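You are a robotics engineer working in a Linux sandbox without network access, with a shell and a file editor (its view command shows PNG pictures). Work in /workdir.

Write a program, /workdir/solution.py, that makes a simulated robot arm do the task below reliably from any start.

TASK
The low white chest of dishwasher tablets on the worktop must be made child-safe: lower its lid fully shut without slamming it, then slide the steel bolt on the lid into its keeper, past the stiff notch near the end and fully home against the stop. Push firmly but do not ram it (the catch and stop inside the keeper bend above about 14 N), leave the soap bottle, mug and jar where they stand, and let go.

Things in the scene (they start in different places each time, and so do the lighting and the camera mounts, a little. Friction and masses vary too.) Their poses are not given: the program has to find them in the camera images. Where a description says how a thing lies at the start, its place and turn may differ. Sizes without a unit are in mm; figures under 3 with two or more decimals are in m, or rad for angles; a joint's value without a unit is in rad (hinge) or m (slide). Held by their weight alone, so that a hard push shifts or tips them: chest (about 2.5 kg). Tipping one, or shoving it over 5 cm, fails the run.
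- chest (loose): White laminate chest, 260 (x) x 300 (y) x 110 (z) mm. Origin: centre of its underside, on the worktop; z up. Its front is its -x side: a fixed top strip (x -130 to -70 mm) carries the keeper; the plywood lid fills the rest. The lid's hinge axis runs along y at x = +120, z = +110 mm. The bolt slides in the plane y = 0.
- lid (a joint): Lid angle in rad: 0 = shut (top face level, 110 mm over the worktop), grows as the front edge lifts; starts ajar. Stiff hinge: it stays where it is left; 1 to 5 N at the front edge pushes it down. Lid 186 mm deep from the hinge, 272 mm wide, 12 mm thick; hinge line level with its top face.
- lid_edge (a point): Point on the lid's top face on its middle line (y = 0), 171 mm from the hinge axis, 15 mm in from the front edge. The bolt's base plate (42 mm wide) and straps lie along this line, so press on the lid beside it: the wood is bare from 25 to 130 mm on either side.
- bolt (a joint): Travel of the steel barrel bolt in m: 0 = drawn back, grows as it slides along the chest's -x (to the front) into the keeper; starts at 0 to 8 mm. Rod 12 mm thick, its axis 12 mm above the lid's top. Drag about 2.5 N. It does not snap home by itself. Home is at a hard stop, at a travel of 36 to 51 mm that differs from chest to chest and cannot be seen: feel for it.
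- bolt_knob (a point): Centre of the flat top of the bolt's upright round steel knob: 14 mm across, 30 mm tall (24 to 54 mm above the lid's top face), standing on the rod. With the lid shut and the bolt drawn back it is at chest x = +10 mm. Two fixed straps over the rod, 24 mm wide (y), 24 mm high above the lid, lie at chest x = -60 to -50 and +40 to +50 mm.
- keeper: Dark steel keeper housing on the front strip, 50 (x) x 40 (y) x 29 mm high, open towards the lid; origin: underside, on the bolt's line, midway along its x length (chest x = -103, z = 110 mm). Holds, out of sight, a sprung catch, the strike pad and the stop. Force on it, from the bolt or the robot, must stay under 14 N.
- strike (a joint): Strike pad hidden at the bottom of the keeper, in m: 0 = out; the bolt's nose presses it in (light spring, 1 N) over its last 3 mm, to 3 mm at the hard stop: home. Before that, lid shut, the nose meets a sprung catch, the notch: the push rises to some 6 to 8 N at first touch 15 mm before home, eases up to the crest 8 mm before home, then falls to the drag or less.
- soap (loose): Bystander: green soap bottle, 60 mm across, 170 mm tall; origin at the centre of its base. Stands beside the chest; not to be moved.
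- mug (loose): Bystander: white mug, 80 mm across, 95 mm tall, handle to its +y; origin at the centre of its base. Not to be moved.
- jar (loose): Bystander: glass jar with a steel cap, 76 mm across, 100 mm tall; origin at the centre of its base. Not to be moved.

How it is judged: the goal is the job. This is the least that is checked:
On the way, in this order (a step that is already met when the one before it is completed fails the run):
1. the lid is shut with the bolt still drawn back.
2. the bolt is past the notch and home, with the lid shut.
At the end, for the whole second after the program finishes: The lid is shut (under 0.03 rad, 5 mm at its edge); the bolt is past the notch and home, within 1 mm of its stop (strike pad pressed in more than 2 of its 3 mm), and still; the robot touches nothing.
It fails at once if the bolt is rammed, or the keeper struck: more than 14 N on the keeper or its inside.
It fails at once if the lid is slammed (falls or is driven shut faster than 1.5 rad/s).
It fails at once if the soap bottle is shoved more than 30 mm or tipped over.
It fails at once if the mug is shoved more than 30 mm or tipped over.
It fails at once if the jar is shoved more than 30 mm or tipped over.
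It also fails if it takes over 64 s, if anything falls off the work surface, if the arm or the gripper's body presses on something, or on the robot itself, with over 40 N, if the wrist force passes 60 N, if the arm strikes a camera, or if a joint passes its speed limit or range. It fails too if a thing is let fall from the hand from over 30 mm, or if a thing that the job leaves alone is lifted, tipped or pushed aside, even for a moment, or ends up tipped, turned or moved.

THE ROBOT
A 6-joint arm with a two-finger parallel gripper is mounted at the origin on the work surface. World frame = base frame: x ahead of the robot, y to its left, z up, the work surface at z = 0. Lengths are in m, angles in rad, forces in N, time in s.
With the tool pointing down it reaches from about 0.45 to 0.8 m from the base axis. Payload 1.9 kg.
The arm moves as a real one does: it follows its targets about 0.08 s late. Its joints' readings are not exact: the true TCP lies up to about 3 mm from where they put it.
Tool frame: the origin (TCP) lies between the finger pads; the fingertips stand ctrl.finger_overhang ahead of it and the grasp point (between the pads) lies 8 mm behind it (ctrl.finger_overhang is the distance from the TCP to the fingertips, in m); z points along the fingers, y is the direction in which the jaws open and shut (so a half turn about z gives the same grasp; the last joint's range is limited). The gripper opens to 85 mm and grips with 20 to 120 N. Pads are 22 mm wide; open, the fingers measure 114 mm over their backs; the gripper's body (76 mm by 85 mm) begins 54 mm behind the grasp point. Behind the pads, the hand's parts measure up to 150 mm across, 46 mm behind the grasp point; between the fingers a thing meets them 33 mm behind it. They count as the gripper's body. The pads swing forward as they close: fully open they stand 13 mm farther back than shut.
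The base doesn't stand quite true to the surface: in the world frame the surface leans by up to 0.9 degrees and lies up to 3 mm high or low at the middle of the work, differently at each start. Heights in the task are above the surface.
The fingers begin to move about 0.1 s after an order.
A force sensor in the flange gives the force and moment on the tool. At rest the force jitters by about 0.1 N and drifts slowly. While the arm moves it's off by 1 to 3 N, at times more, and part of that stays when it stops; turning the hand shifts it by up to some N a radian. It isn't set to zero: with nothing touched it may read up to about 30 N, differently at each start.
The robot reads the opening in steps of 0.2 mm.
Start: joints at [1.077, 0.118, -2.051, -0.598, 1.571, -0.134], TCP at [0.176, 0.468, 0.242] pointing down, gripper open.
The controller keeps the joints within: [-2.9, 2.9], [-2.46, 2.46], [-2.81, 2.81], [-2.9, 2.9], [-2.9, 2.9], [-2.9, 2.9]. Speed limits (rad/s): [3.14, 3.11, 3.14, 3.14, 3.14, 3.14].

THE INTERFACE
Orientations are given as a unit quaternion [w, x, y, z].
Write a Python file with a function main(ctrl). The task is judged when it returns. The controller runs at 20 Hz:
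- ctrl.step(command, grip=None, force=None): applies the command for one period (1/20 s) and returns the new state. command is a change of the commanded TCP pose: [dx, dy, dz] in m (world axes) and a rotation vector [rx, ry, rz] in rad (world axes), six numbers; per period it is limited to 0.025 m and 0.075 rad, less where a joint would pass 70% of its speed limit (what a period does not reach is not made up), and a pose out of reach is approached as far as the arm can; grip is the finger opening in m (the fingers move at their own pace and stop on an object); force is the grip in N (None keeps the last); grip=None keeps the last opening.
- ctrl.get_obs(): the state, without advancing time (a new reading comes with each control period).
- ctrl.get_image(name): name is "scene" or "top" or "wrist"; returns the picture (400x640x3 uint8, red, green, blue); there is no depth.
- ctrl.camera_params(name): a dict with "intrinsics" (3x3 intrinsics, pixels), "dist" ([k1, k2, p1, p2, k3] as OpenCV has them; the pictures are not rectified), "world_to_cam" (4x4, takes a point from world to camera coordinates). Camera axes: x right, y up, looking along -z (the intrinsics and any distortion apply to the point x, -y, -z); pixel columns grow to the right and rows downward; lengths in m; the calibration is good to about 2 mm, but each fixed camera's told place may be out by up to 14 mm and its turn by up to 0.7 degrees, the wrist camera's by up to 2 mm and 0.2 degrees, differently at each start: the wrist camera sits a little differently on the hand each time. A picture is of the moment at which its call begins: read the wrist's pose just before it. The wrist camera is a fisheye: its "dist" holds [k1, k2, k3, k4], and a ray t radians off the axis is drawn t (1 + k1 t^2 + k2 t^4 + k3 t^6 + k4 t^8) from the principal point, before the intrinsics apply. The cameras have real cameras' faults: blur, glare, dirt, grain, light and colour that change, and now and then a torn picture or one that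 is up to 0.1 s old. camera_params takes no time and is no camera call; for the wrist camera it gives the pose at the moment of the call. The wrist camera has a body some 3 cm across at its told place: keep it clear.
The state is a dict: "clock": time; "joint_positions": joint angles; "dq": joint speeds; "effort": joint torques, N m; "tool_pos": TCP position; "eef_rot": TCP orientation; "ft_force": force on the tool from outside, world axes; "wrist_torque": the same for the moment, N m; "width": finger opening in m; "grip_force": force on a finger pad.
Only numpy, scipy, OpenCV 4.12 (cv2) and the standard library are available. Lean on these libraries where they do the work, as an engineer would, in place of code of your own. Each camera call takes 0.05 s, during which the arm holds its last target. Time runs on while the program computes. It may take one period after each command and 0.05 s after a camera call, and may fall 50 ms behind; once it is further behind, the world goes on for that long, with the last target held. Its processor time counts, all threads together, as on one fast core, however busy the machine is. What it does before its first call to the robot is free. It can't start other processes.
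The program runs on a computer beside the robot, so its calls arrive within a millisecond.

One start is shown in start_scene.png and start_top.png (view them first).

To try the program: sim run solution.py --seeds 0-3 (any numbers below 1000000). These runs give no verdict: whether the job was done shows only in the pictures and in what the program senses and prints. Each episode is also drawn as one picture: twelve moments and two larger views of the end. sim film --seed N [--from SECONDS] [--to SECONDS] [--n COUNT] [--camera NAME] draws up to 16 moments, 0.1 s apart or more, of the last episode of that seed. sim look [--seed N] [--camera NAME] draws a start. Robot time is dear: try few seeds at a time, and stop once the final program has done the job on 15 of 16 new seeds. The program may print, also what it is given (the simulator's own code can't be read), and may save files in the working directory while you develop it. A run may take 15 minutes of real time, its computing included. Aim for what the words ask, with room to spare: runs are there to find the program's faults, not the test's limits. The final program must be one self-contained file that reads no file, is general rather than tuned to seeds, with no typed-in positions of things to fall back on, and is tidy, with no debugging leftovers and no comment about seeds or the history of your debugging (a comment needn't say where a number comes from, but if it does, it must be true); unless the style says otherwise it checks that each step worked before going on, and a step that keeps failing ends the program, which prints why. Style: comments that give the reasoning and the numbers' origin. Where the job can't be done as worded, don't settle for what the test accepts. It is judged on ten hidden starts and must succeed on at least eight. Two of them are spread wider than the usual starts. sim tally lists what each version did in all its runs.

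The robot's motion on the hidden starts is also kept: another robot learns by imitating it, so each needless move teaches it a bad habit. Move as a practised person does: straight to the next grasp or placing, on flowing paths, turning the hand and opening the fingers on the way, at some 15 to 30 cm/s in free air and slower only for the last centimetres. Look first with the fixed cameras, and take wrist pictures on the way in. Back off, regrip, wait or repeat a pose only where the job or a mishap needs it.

View /workdir/start_scene.png

View /workdir/start_top.png

```bash
cd /workdir; ls -la; sim --help; sim run --help; sim look --help; sim film --help; python3 -c "import cv2,scipy,numpy;print(cv2.__version__,scipy.__version__,numpy.__version__)"; nproc
```

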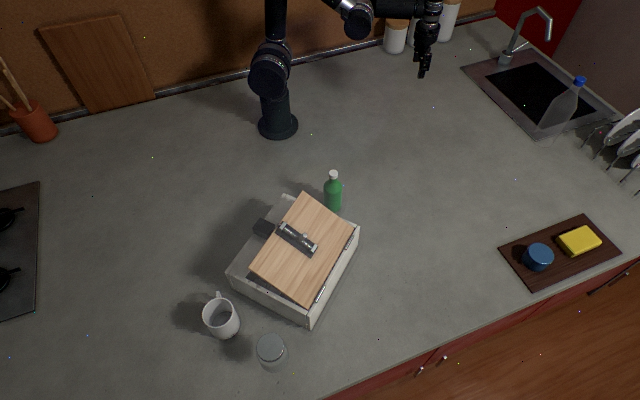

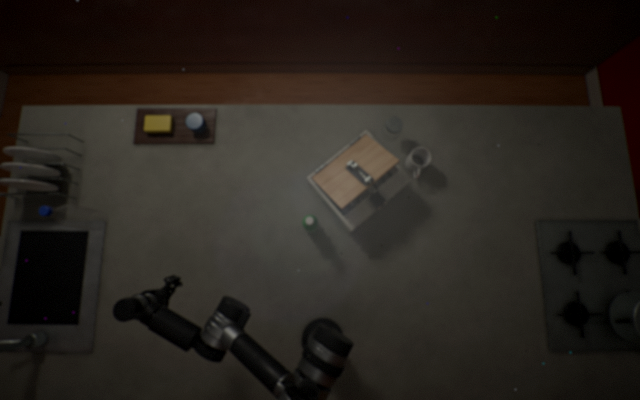

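```text
total 676
drwxr-xr-x  3 agent agent   4096 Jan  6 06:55 .
drwxr-xr-x 23 root  root    4096 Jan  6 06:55 ..
drwxr-xr-x  2 agent agent   4096 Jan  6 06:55 pics
-rw-r--r--  1 agent agent 366170 Jan  1  1970 start_scene.png
-rw-r--r--  1 agent agent 308886 Jan  1  1970 start_top.png
usage: sim [-h] {run,look,film,tally} ...

positional arguments:
  {run,look,film,tally}

options:
  -h, --help            show this help message and exit
usage: sim run [-h] [--seeds SEEDS] [--film] program

positional arguments:
  program

options:
  -h, --help     show this help message and exit
  --seeds SEEDS
  --film
usage: sim look [-h] [--seed SEED] [--camera CAMERA]

options:
  -h, --help       show this help message and exit
  --seed SEED
  --camera CAMERA
usage: sim film [-h] [--seed SEED] [--from START] [--to STOP] [--n N]
                [--camera CAMERA]

options:
  -h, --help       show this help message and exit
  --seed SEED
  --from START
  --to STOP
  --n N
  --camera CAMERA
4.12.0 1.16.1 2.3.5
4
```

```bash
cd /workdir; mkdir -p data; cat > grab.py <<'E'
import numpy as np, pickle, time, os
def main(ctrl):
    d={'obs':ctrl.get_obs(),'over':ctrl.finger_overhang}
    for n in ('scene','top','wrist'):
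        d[n+'_p']=ctrl.camera_params(n); d[n]=[ctrl.get_image(n) for _ in range(3 if n!='wrist' else 1)]
    k=len(os.listdir('data'))
    pickle.dump(d,open('data/s%d.pkl'%k,'wb'))
    print(k, [a for a in dir(ctrl) if a[0]!='_'])
    if k==0:
        print(d['obs'],d['over'])
        for n in ('scene','top','wrist'): print(n,d[n+'_p'])
E
sim run grab.py --seeds 0-0; ls data pics
```

```text
seed 0: ran (1.65 s)
  peaks (forces smoothed over 0.04 s; joint_speed as a share of its limit): {'wrist_N': 0.03, 'joint_speed': 0.0}
  printed:
    0 ['Unreachable', 'camera_params', 'finger_overhang', 'get_image', 'get_obs', 'step']
    {'clock': 0.0, 'joint_positions': array([ 1.07700018,  0.11820834, -2.05137673, -0.59756016,  1.5708006 ,
           -0.13400474]), 'dq': array([ 8.89198836e-04, -5.42785696e-04, -2.01583098e-03, -7.38423637e-04,
           -1.47808842e-03, -7.43407307e-05]), 'effort': array([-3.09285605e-02, -1.87213944e+01,  1.83035743e+01, -4.40496682e+00,
           -5.72742482e-03,  7.75484585e-03]), 'tool_pos': array([0.17590853, 0.46778168, 0.24178504]), 'eef_rot': array([ 2.77119802e-04,  8.22216060e-01,  5.69175169e-01, -5.48236499e-04]), 'ft_force': array([  3.93962627,   6.94998265, -11.60154403]), 'wrist_torque': array([ 0.16903613, -0.22523664, -0.07667233]), 'grip_force': 0.0, 'width': 0.08536} 0.011
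    scene {'intrinsics': array([[384.54444444,   0.        , 319.5       ],
           [  0.        , 384.54444444, 199.5       ],
           [  0.        ,   0.        ,   1.        ]]), 'dist': array([-0.,  0.,  0.,  0.,  0.]), 'world_to_cam': array([[ 0.42300104,  0.90602569,  0.01369552, -0.21205255],
           [-0.74938173,  0.34129094,  0.5674042 ,  0.30382791],
           [ 0.50940862, -0.25027574,  0.82332552, -1.48657381],
           [ 0.        ,  0.        ,  0.        ,  1.        ]])}
    top {'intrinsics': array([[334.85714286,   0.        , 323.78571429],
           [  0.        , 334.85714286, 199.5       ],
           [  0.        ,   0.        ,   1.        ]]), 'dist': array([-0.0212,  0.    ,  0.    ,  0.    ,  0.    ]), 'world_to_cam': array([[-0.03060605, -0.99946997, -0.01109251, -0.00895978],
           [ 0.97920357, -0.03220853,  0.20030719, -0.55772948],
           [-0.2005583 , -0.00473121,  0.97967035, -1.25244777],
           [ 0.        ,  0.        ,  0.        ,  1.        ]])}
    wrist {'intrinsics': array([[213.93,   0.  , 331.86],
           [  0.  , 214.3 , 203.31],
           [  0.  ,   0.  ,   1.  ]]), 'dist': array([-0.01815, -0.00661,  0.00139, -0.0001 ]), 'world_to_cam': array([[ 9.35996469e-01, -3.52009217e-01,  3.46771940e-04,
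            -2.11935476e-02],
           [ 3.39734647e-01,  9.03099495e-01, -2.62662658e-01,
            -4.46542465e-01],
           [ 9.21465072e-02,  2.45969131e-01,  9.64887666e-01,
            -5.09037186e-01],
           [ 0.00000000e+00,  0.00000000e+00,  0.00000000e+00,
             1.00000000e+00]])}
1 run
data:
s0.pkl

pics:
```

```bash
cd /workdir; for i in 1 2 3 4 5 6 7 8 9 10 11; do sim run grab.py --seeds $i-$i | head -1; done; ls data pics; cat > mont.py <<'E'
import pickle,cv2,numpy as np
for n in('scene','top'):
    ims=[pickle.load(open(f'data/s{k}.pkl','rb'))[n][0][...,::-1] for k in range(12)]
    cv2.imwrite(f'm_{n}.png',np.vstack([np.hstack(ims[i:i+3]) for i in range(0,12,3)]))
cv2.imwrite('w.png',pickle.load(open(f'data/s0.pkl','rb'))['wrist'][0][...,::-1])
E
python3 mont.py
```

View /workdir/m_scene.png

View /workdir/m_top.png

View /workdir/w.png

```text
seed 1: ran (1.65 s)
seed 2: ran (1.65 s)
seed 3: ran (1.65 s)
seed 4: ran (1.65 s)
seed 5: ran (1.65 s)
seed 6: ran (1.65 s)
seed 7: ran (1.65 s)
seed 8: ran (1.65 s)
seed 9: ran (1.65 s)
seed 10: ran (1.65 s)
seed 11: ran (1.65 s)
data:
s0.pkl
s1.pkl
s10.pkl
s11.pkl
s2.pkl
s3.pkl
s4.pkl
s5.pkl
s6.pkl
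s7.pkl
s8.pkl
s9.pkl

pics:
```

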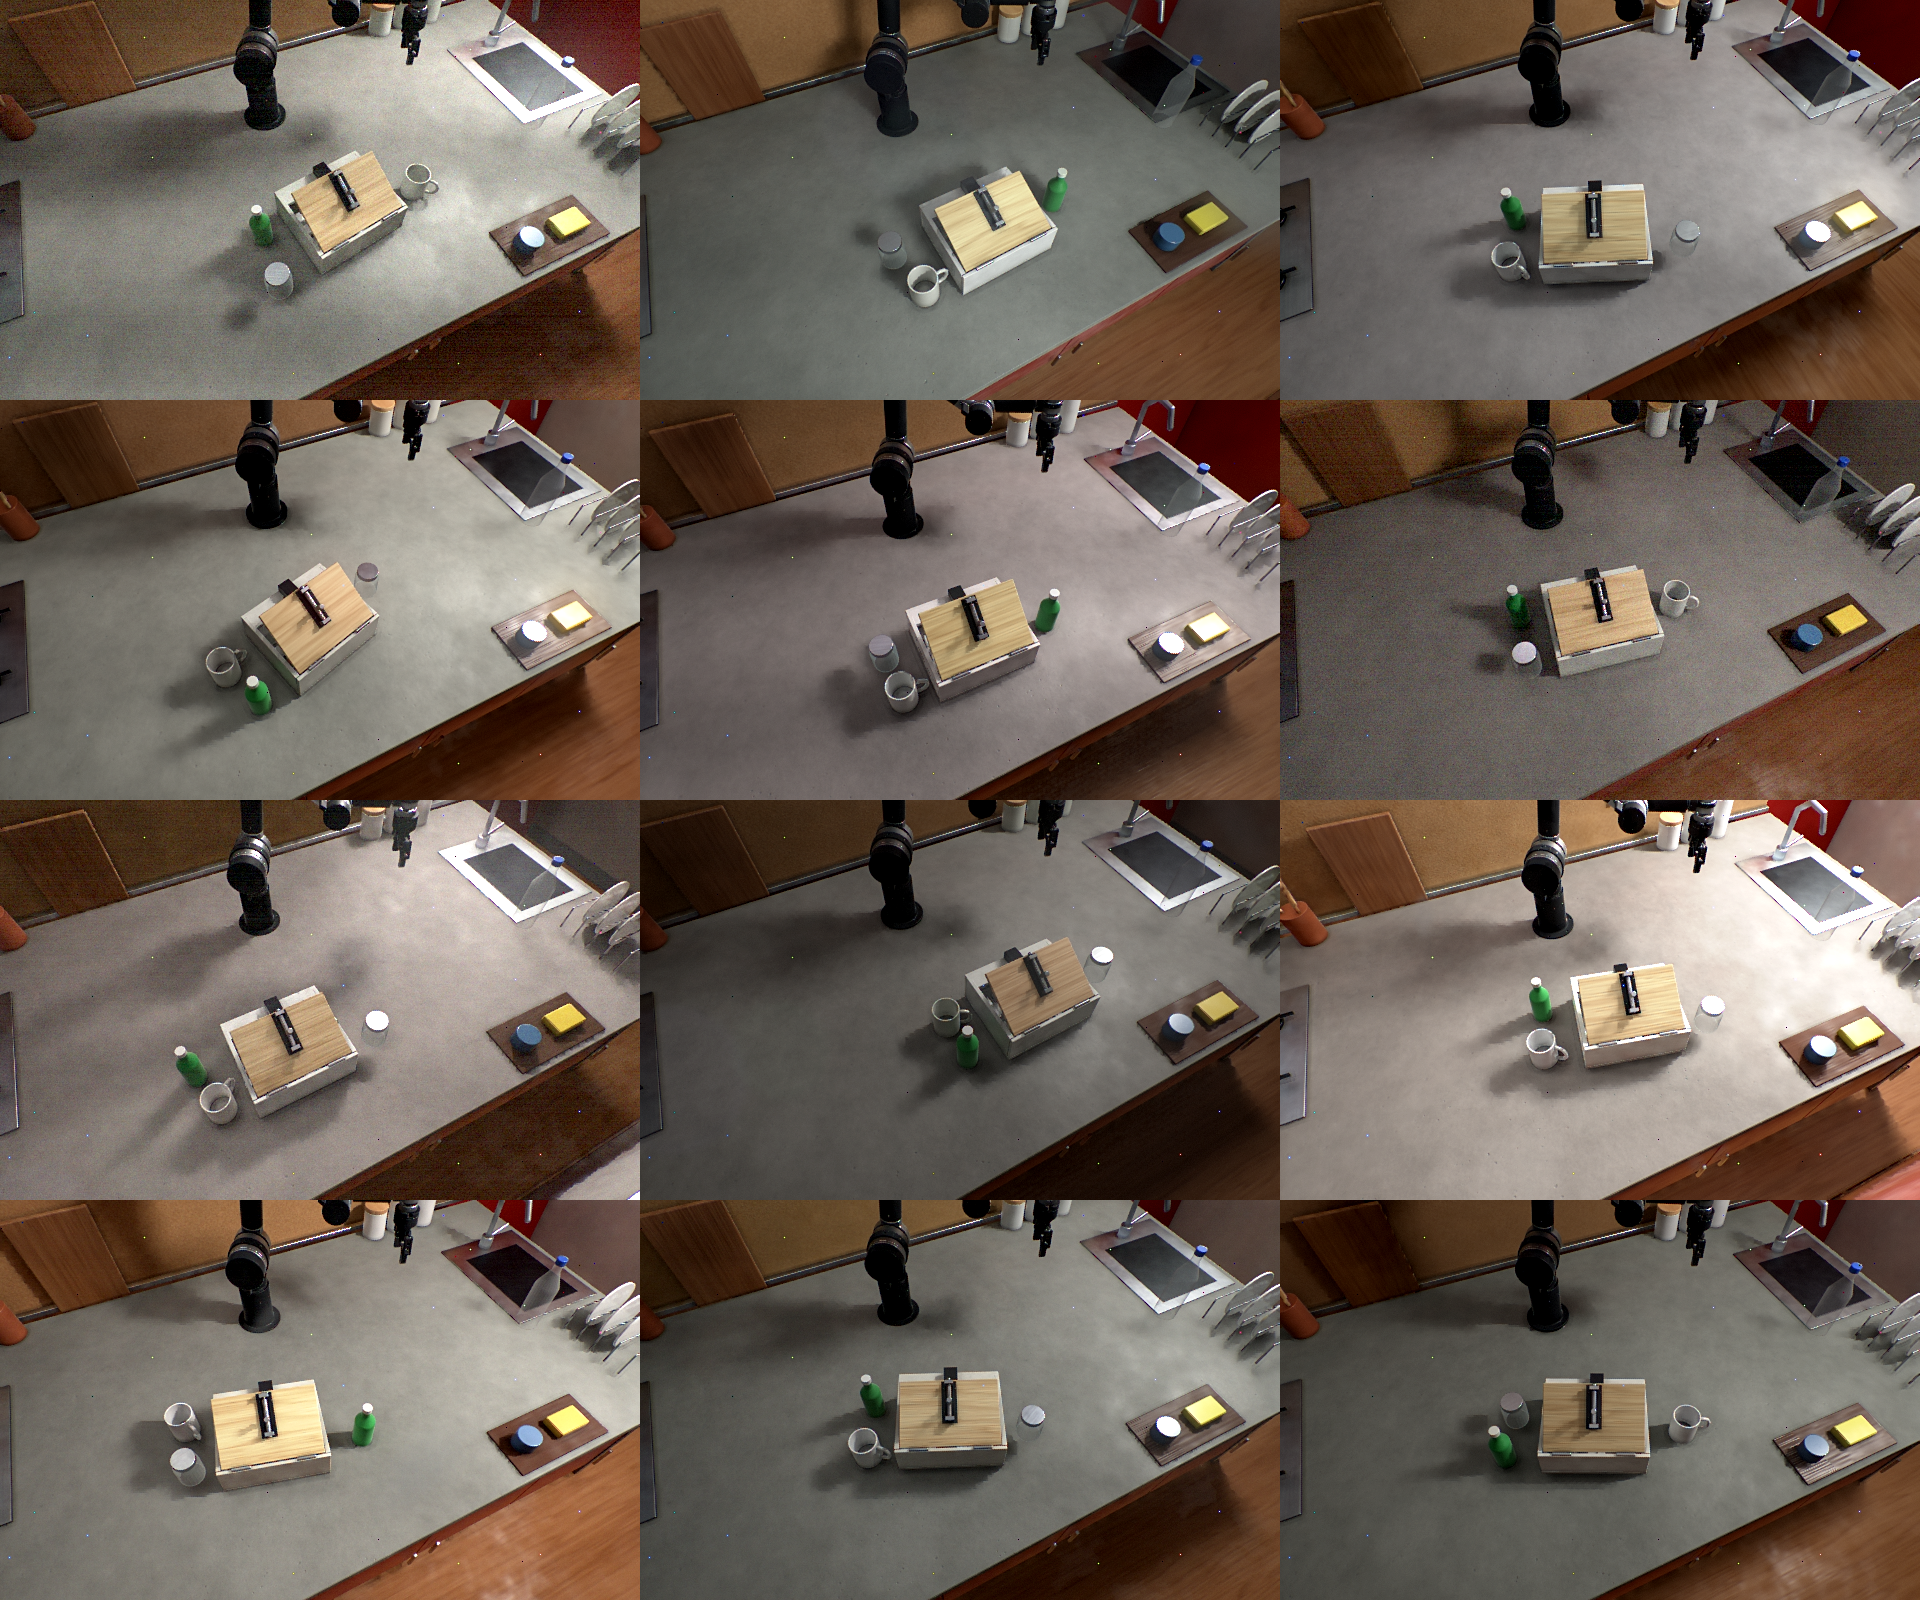

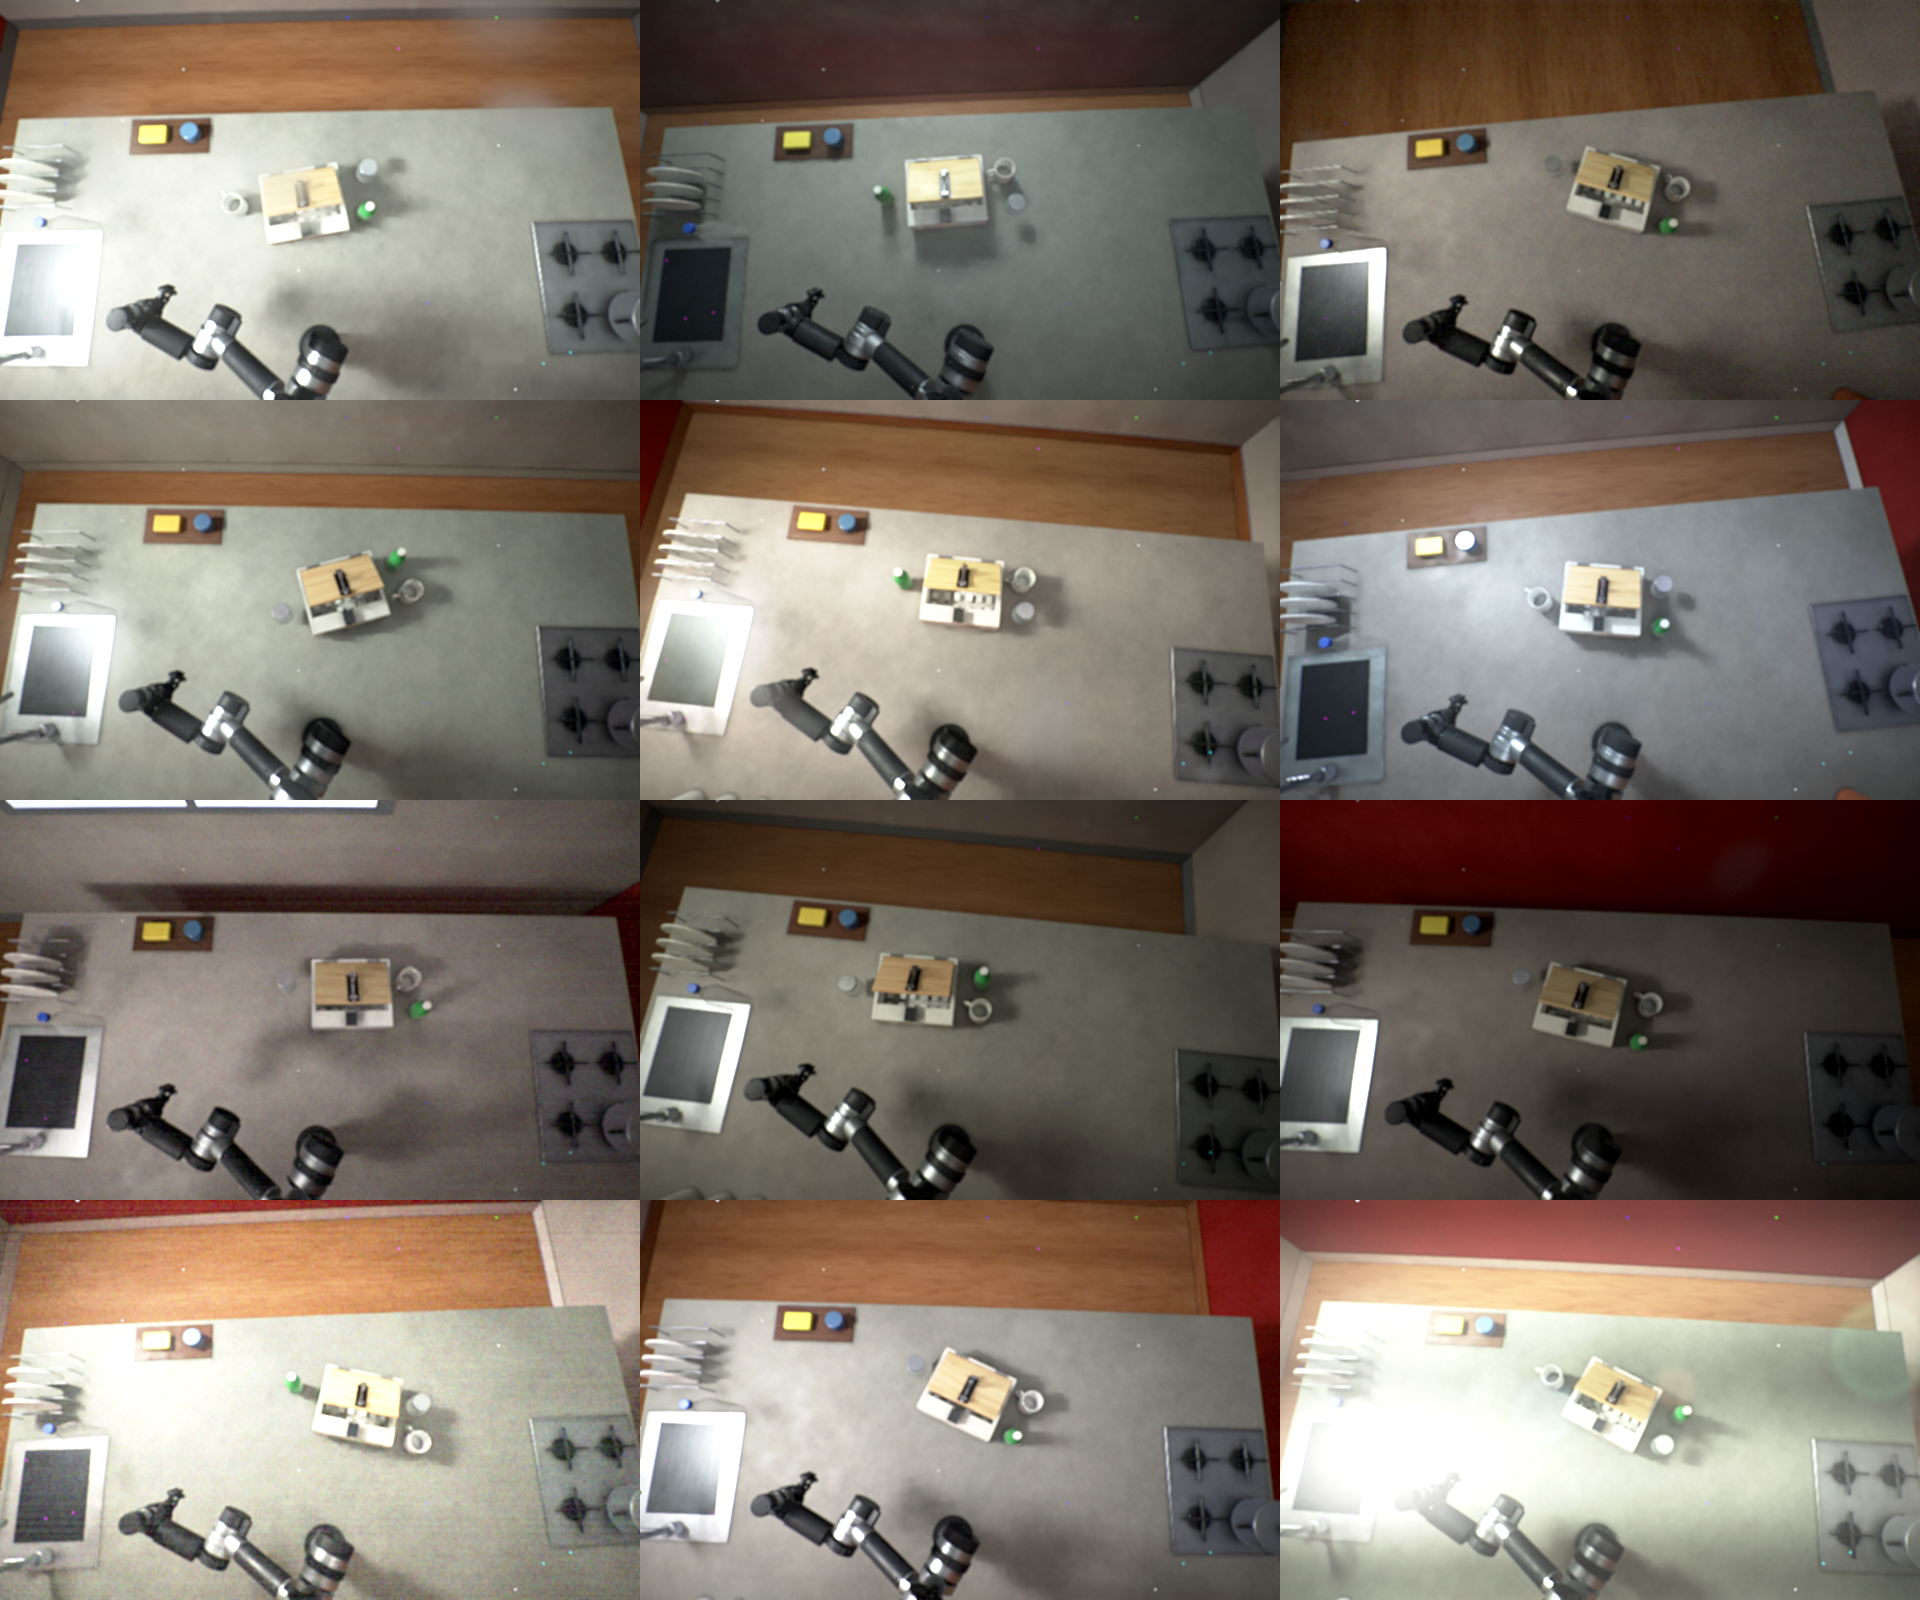

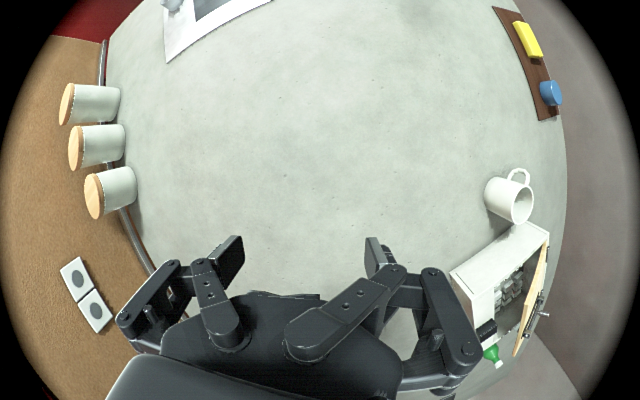

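```bash
cd /workdir; cat > t1.py <<'E'
import pickle,cv2,numpy as np
from scipy.spatial.transform import Rotation as R
d=pickle.load(open('data/s0.pkl','rb'))
T=np.linalg.inv(d['wrist_p']['world_to_cam']);q=d['obs']['eef_rot'];Rt=R.from_quat(q,scalar_first=True).as_matrix()
print(Rt.T@(T[:3,3]-d['obs']['tool_pos']),Rt.T@T[:3,:3])
for n in('scene','top'):
    print(np.linalg.inv(d[n+'_p']['world_to_cam'])[:3,3])
    ims=[]
    for k in range(12):
        im=pickle.load(open(f'data/s{k}.pkl','rb'))[n][0]
        f=cv2.GaussianBlur(im,(0,0),1).astype(np.float32)
        w=(f[...,0]-f[...,2])/(f[...,0]+f[...,2]+20)
        w-=np.median(w[130:300,200:440])
        g=cv2.cvtColor(np.clip(w*600+50,0,255).astype(np.uint8),cv2.COLOR_GRAY2BGR)
        sl=np.s_[120:340,180:480] if n=='scene' else np.s_[80:300,170:470]
        ims.append(np.hstack([im[sl][...,::-1],g[sl]]))
    cv2.imwrite(f'm_{n}.png',np.vstack([np.hstack(ims[i:i+3]) for i in range(0,12,3)]))
cv2.imwrite('w.png',np.vstack([cv2.imread('m_scene.png'),cv2.imread('m_top.png')]))
E
python3 t1.py
```

View /workdir/w.png

```text
[ 0.06464572  0.02105051 -0.1321783 ] [[ 7.40195864e-05  9.65206673e-01  2.61488189e-01]
 [ 9.99999865e-01  6.32857406e-05 -5.16671121e-04]
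 [-5.15242888e-04  2.61488191e-01 -9.65206538e-01]]
[ 1.07465505 -0.28362201  1.05444509]
[ 0.29466769 -0.03284428  1.33860378]
```

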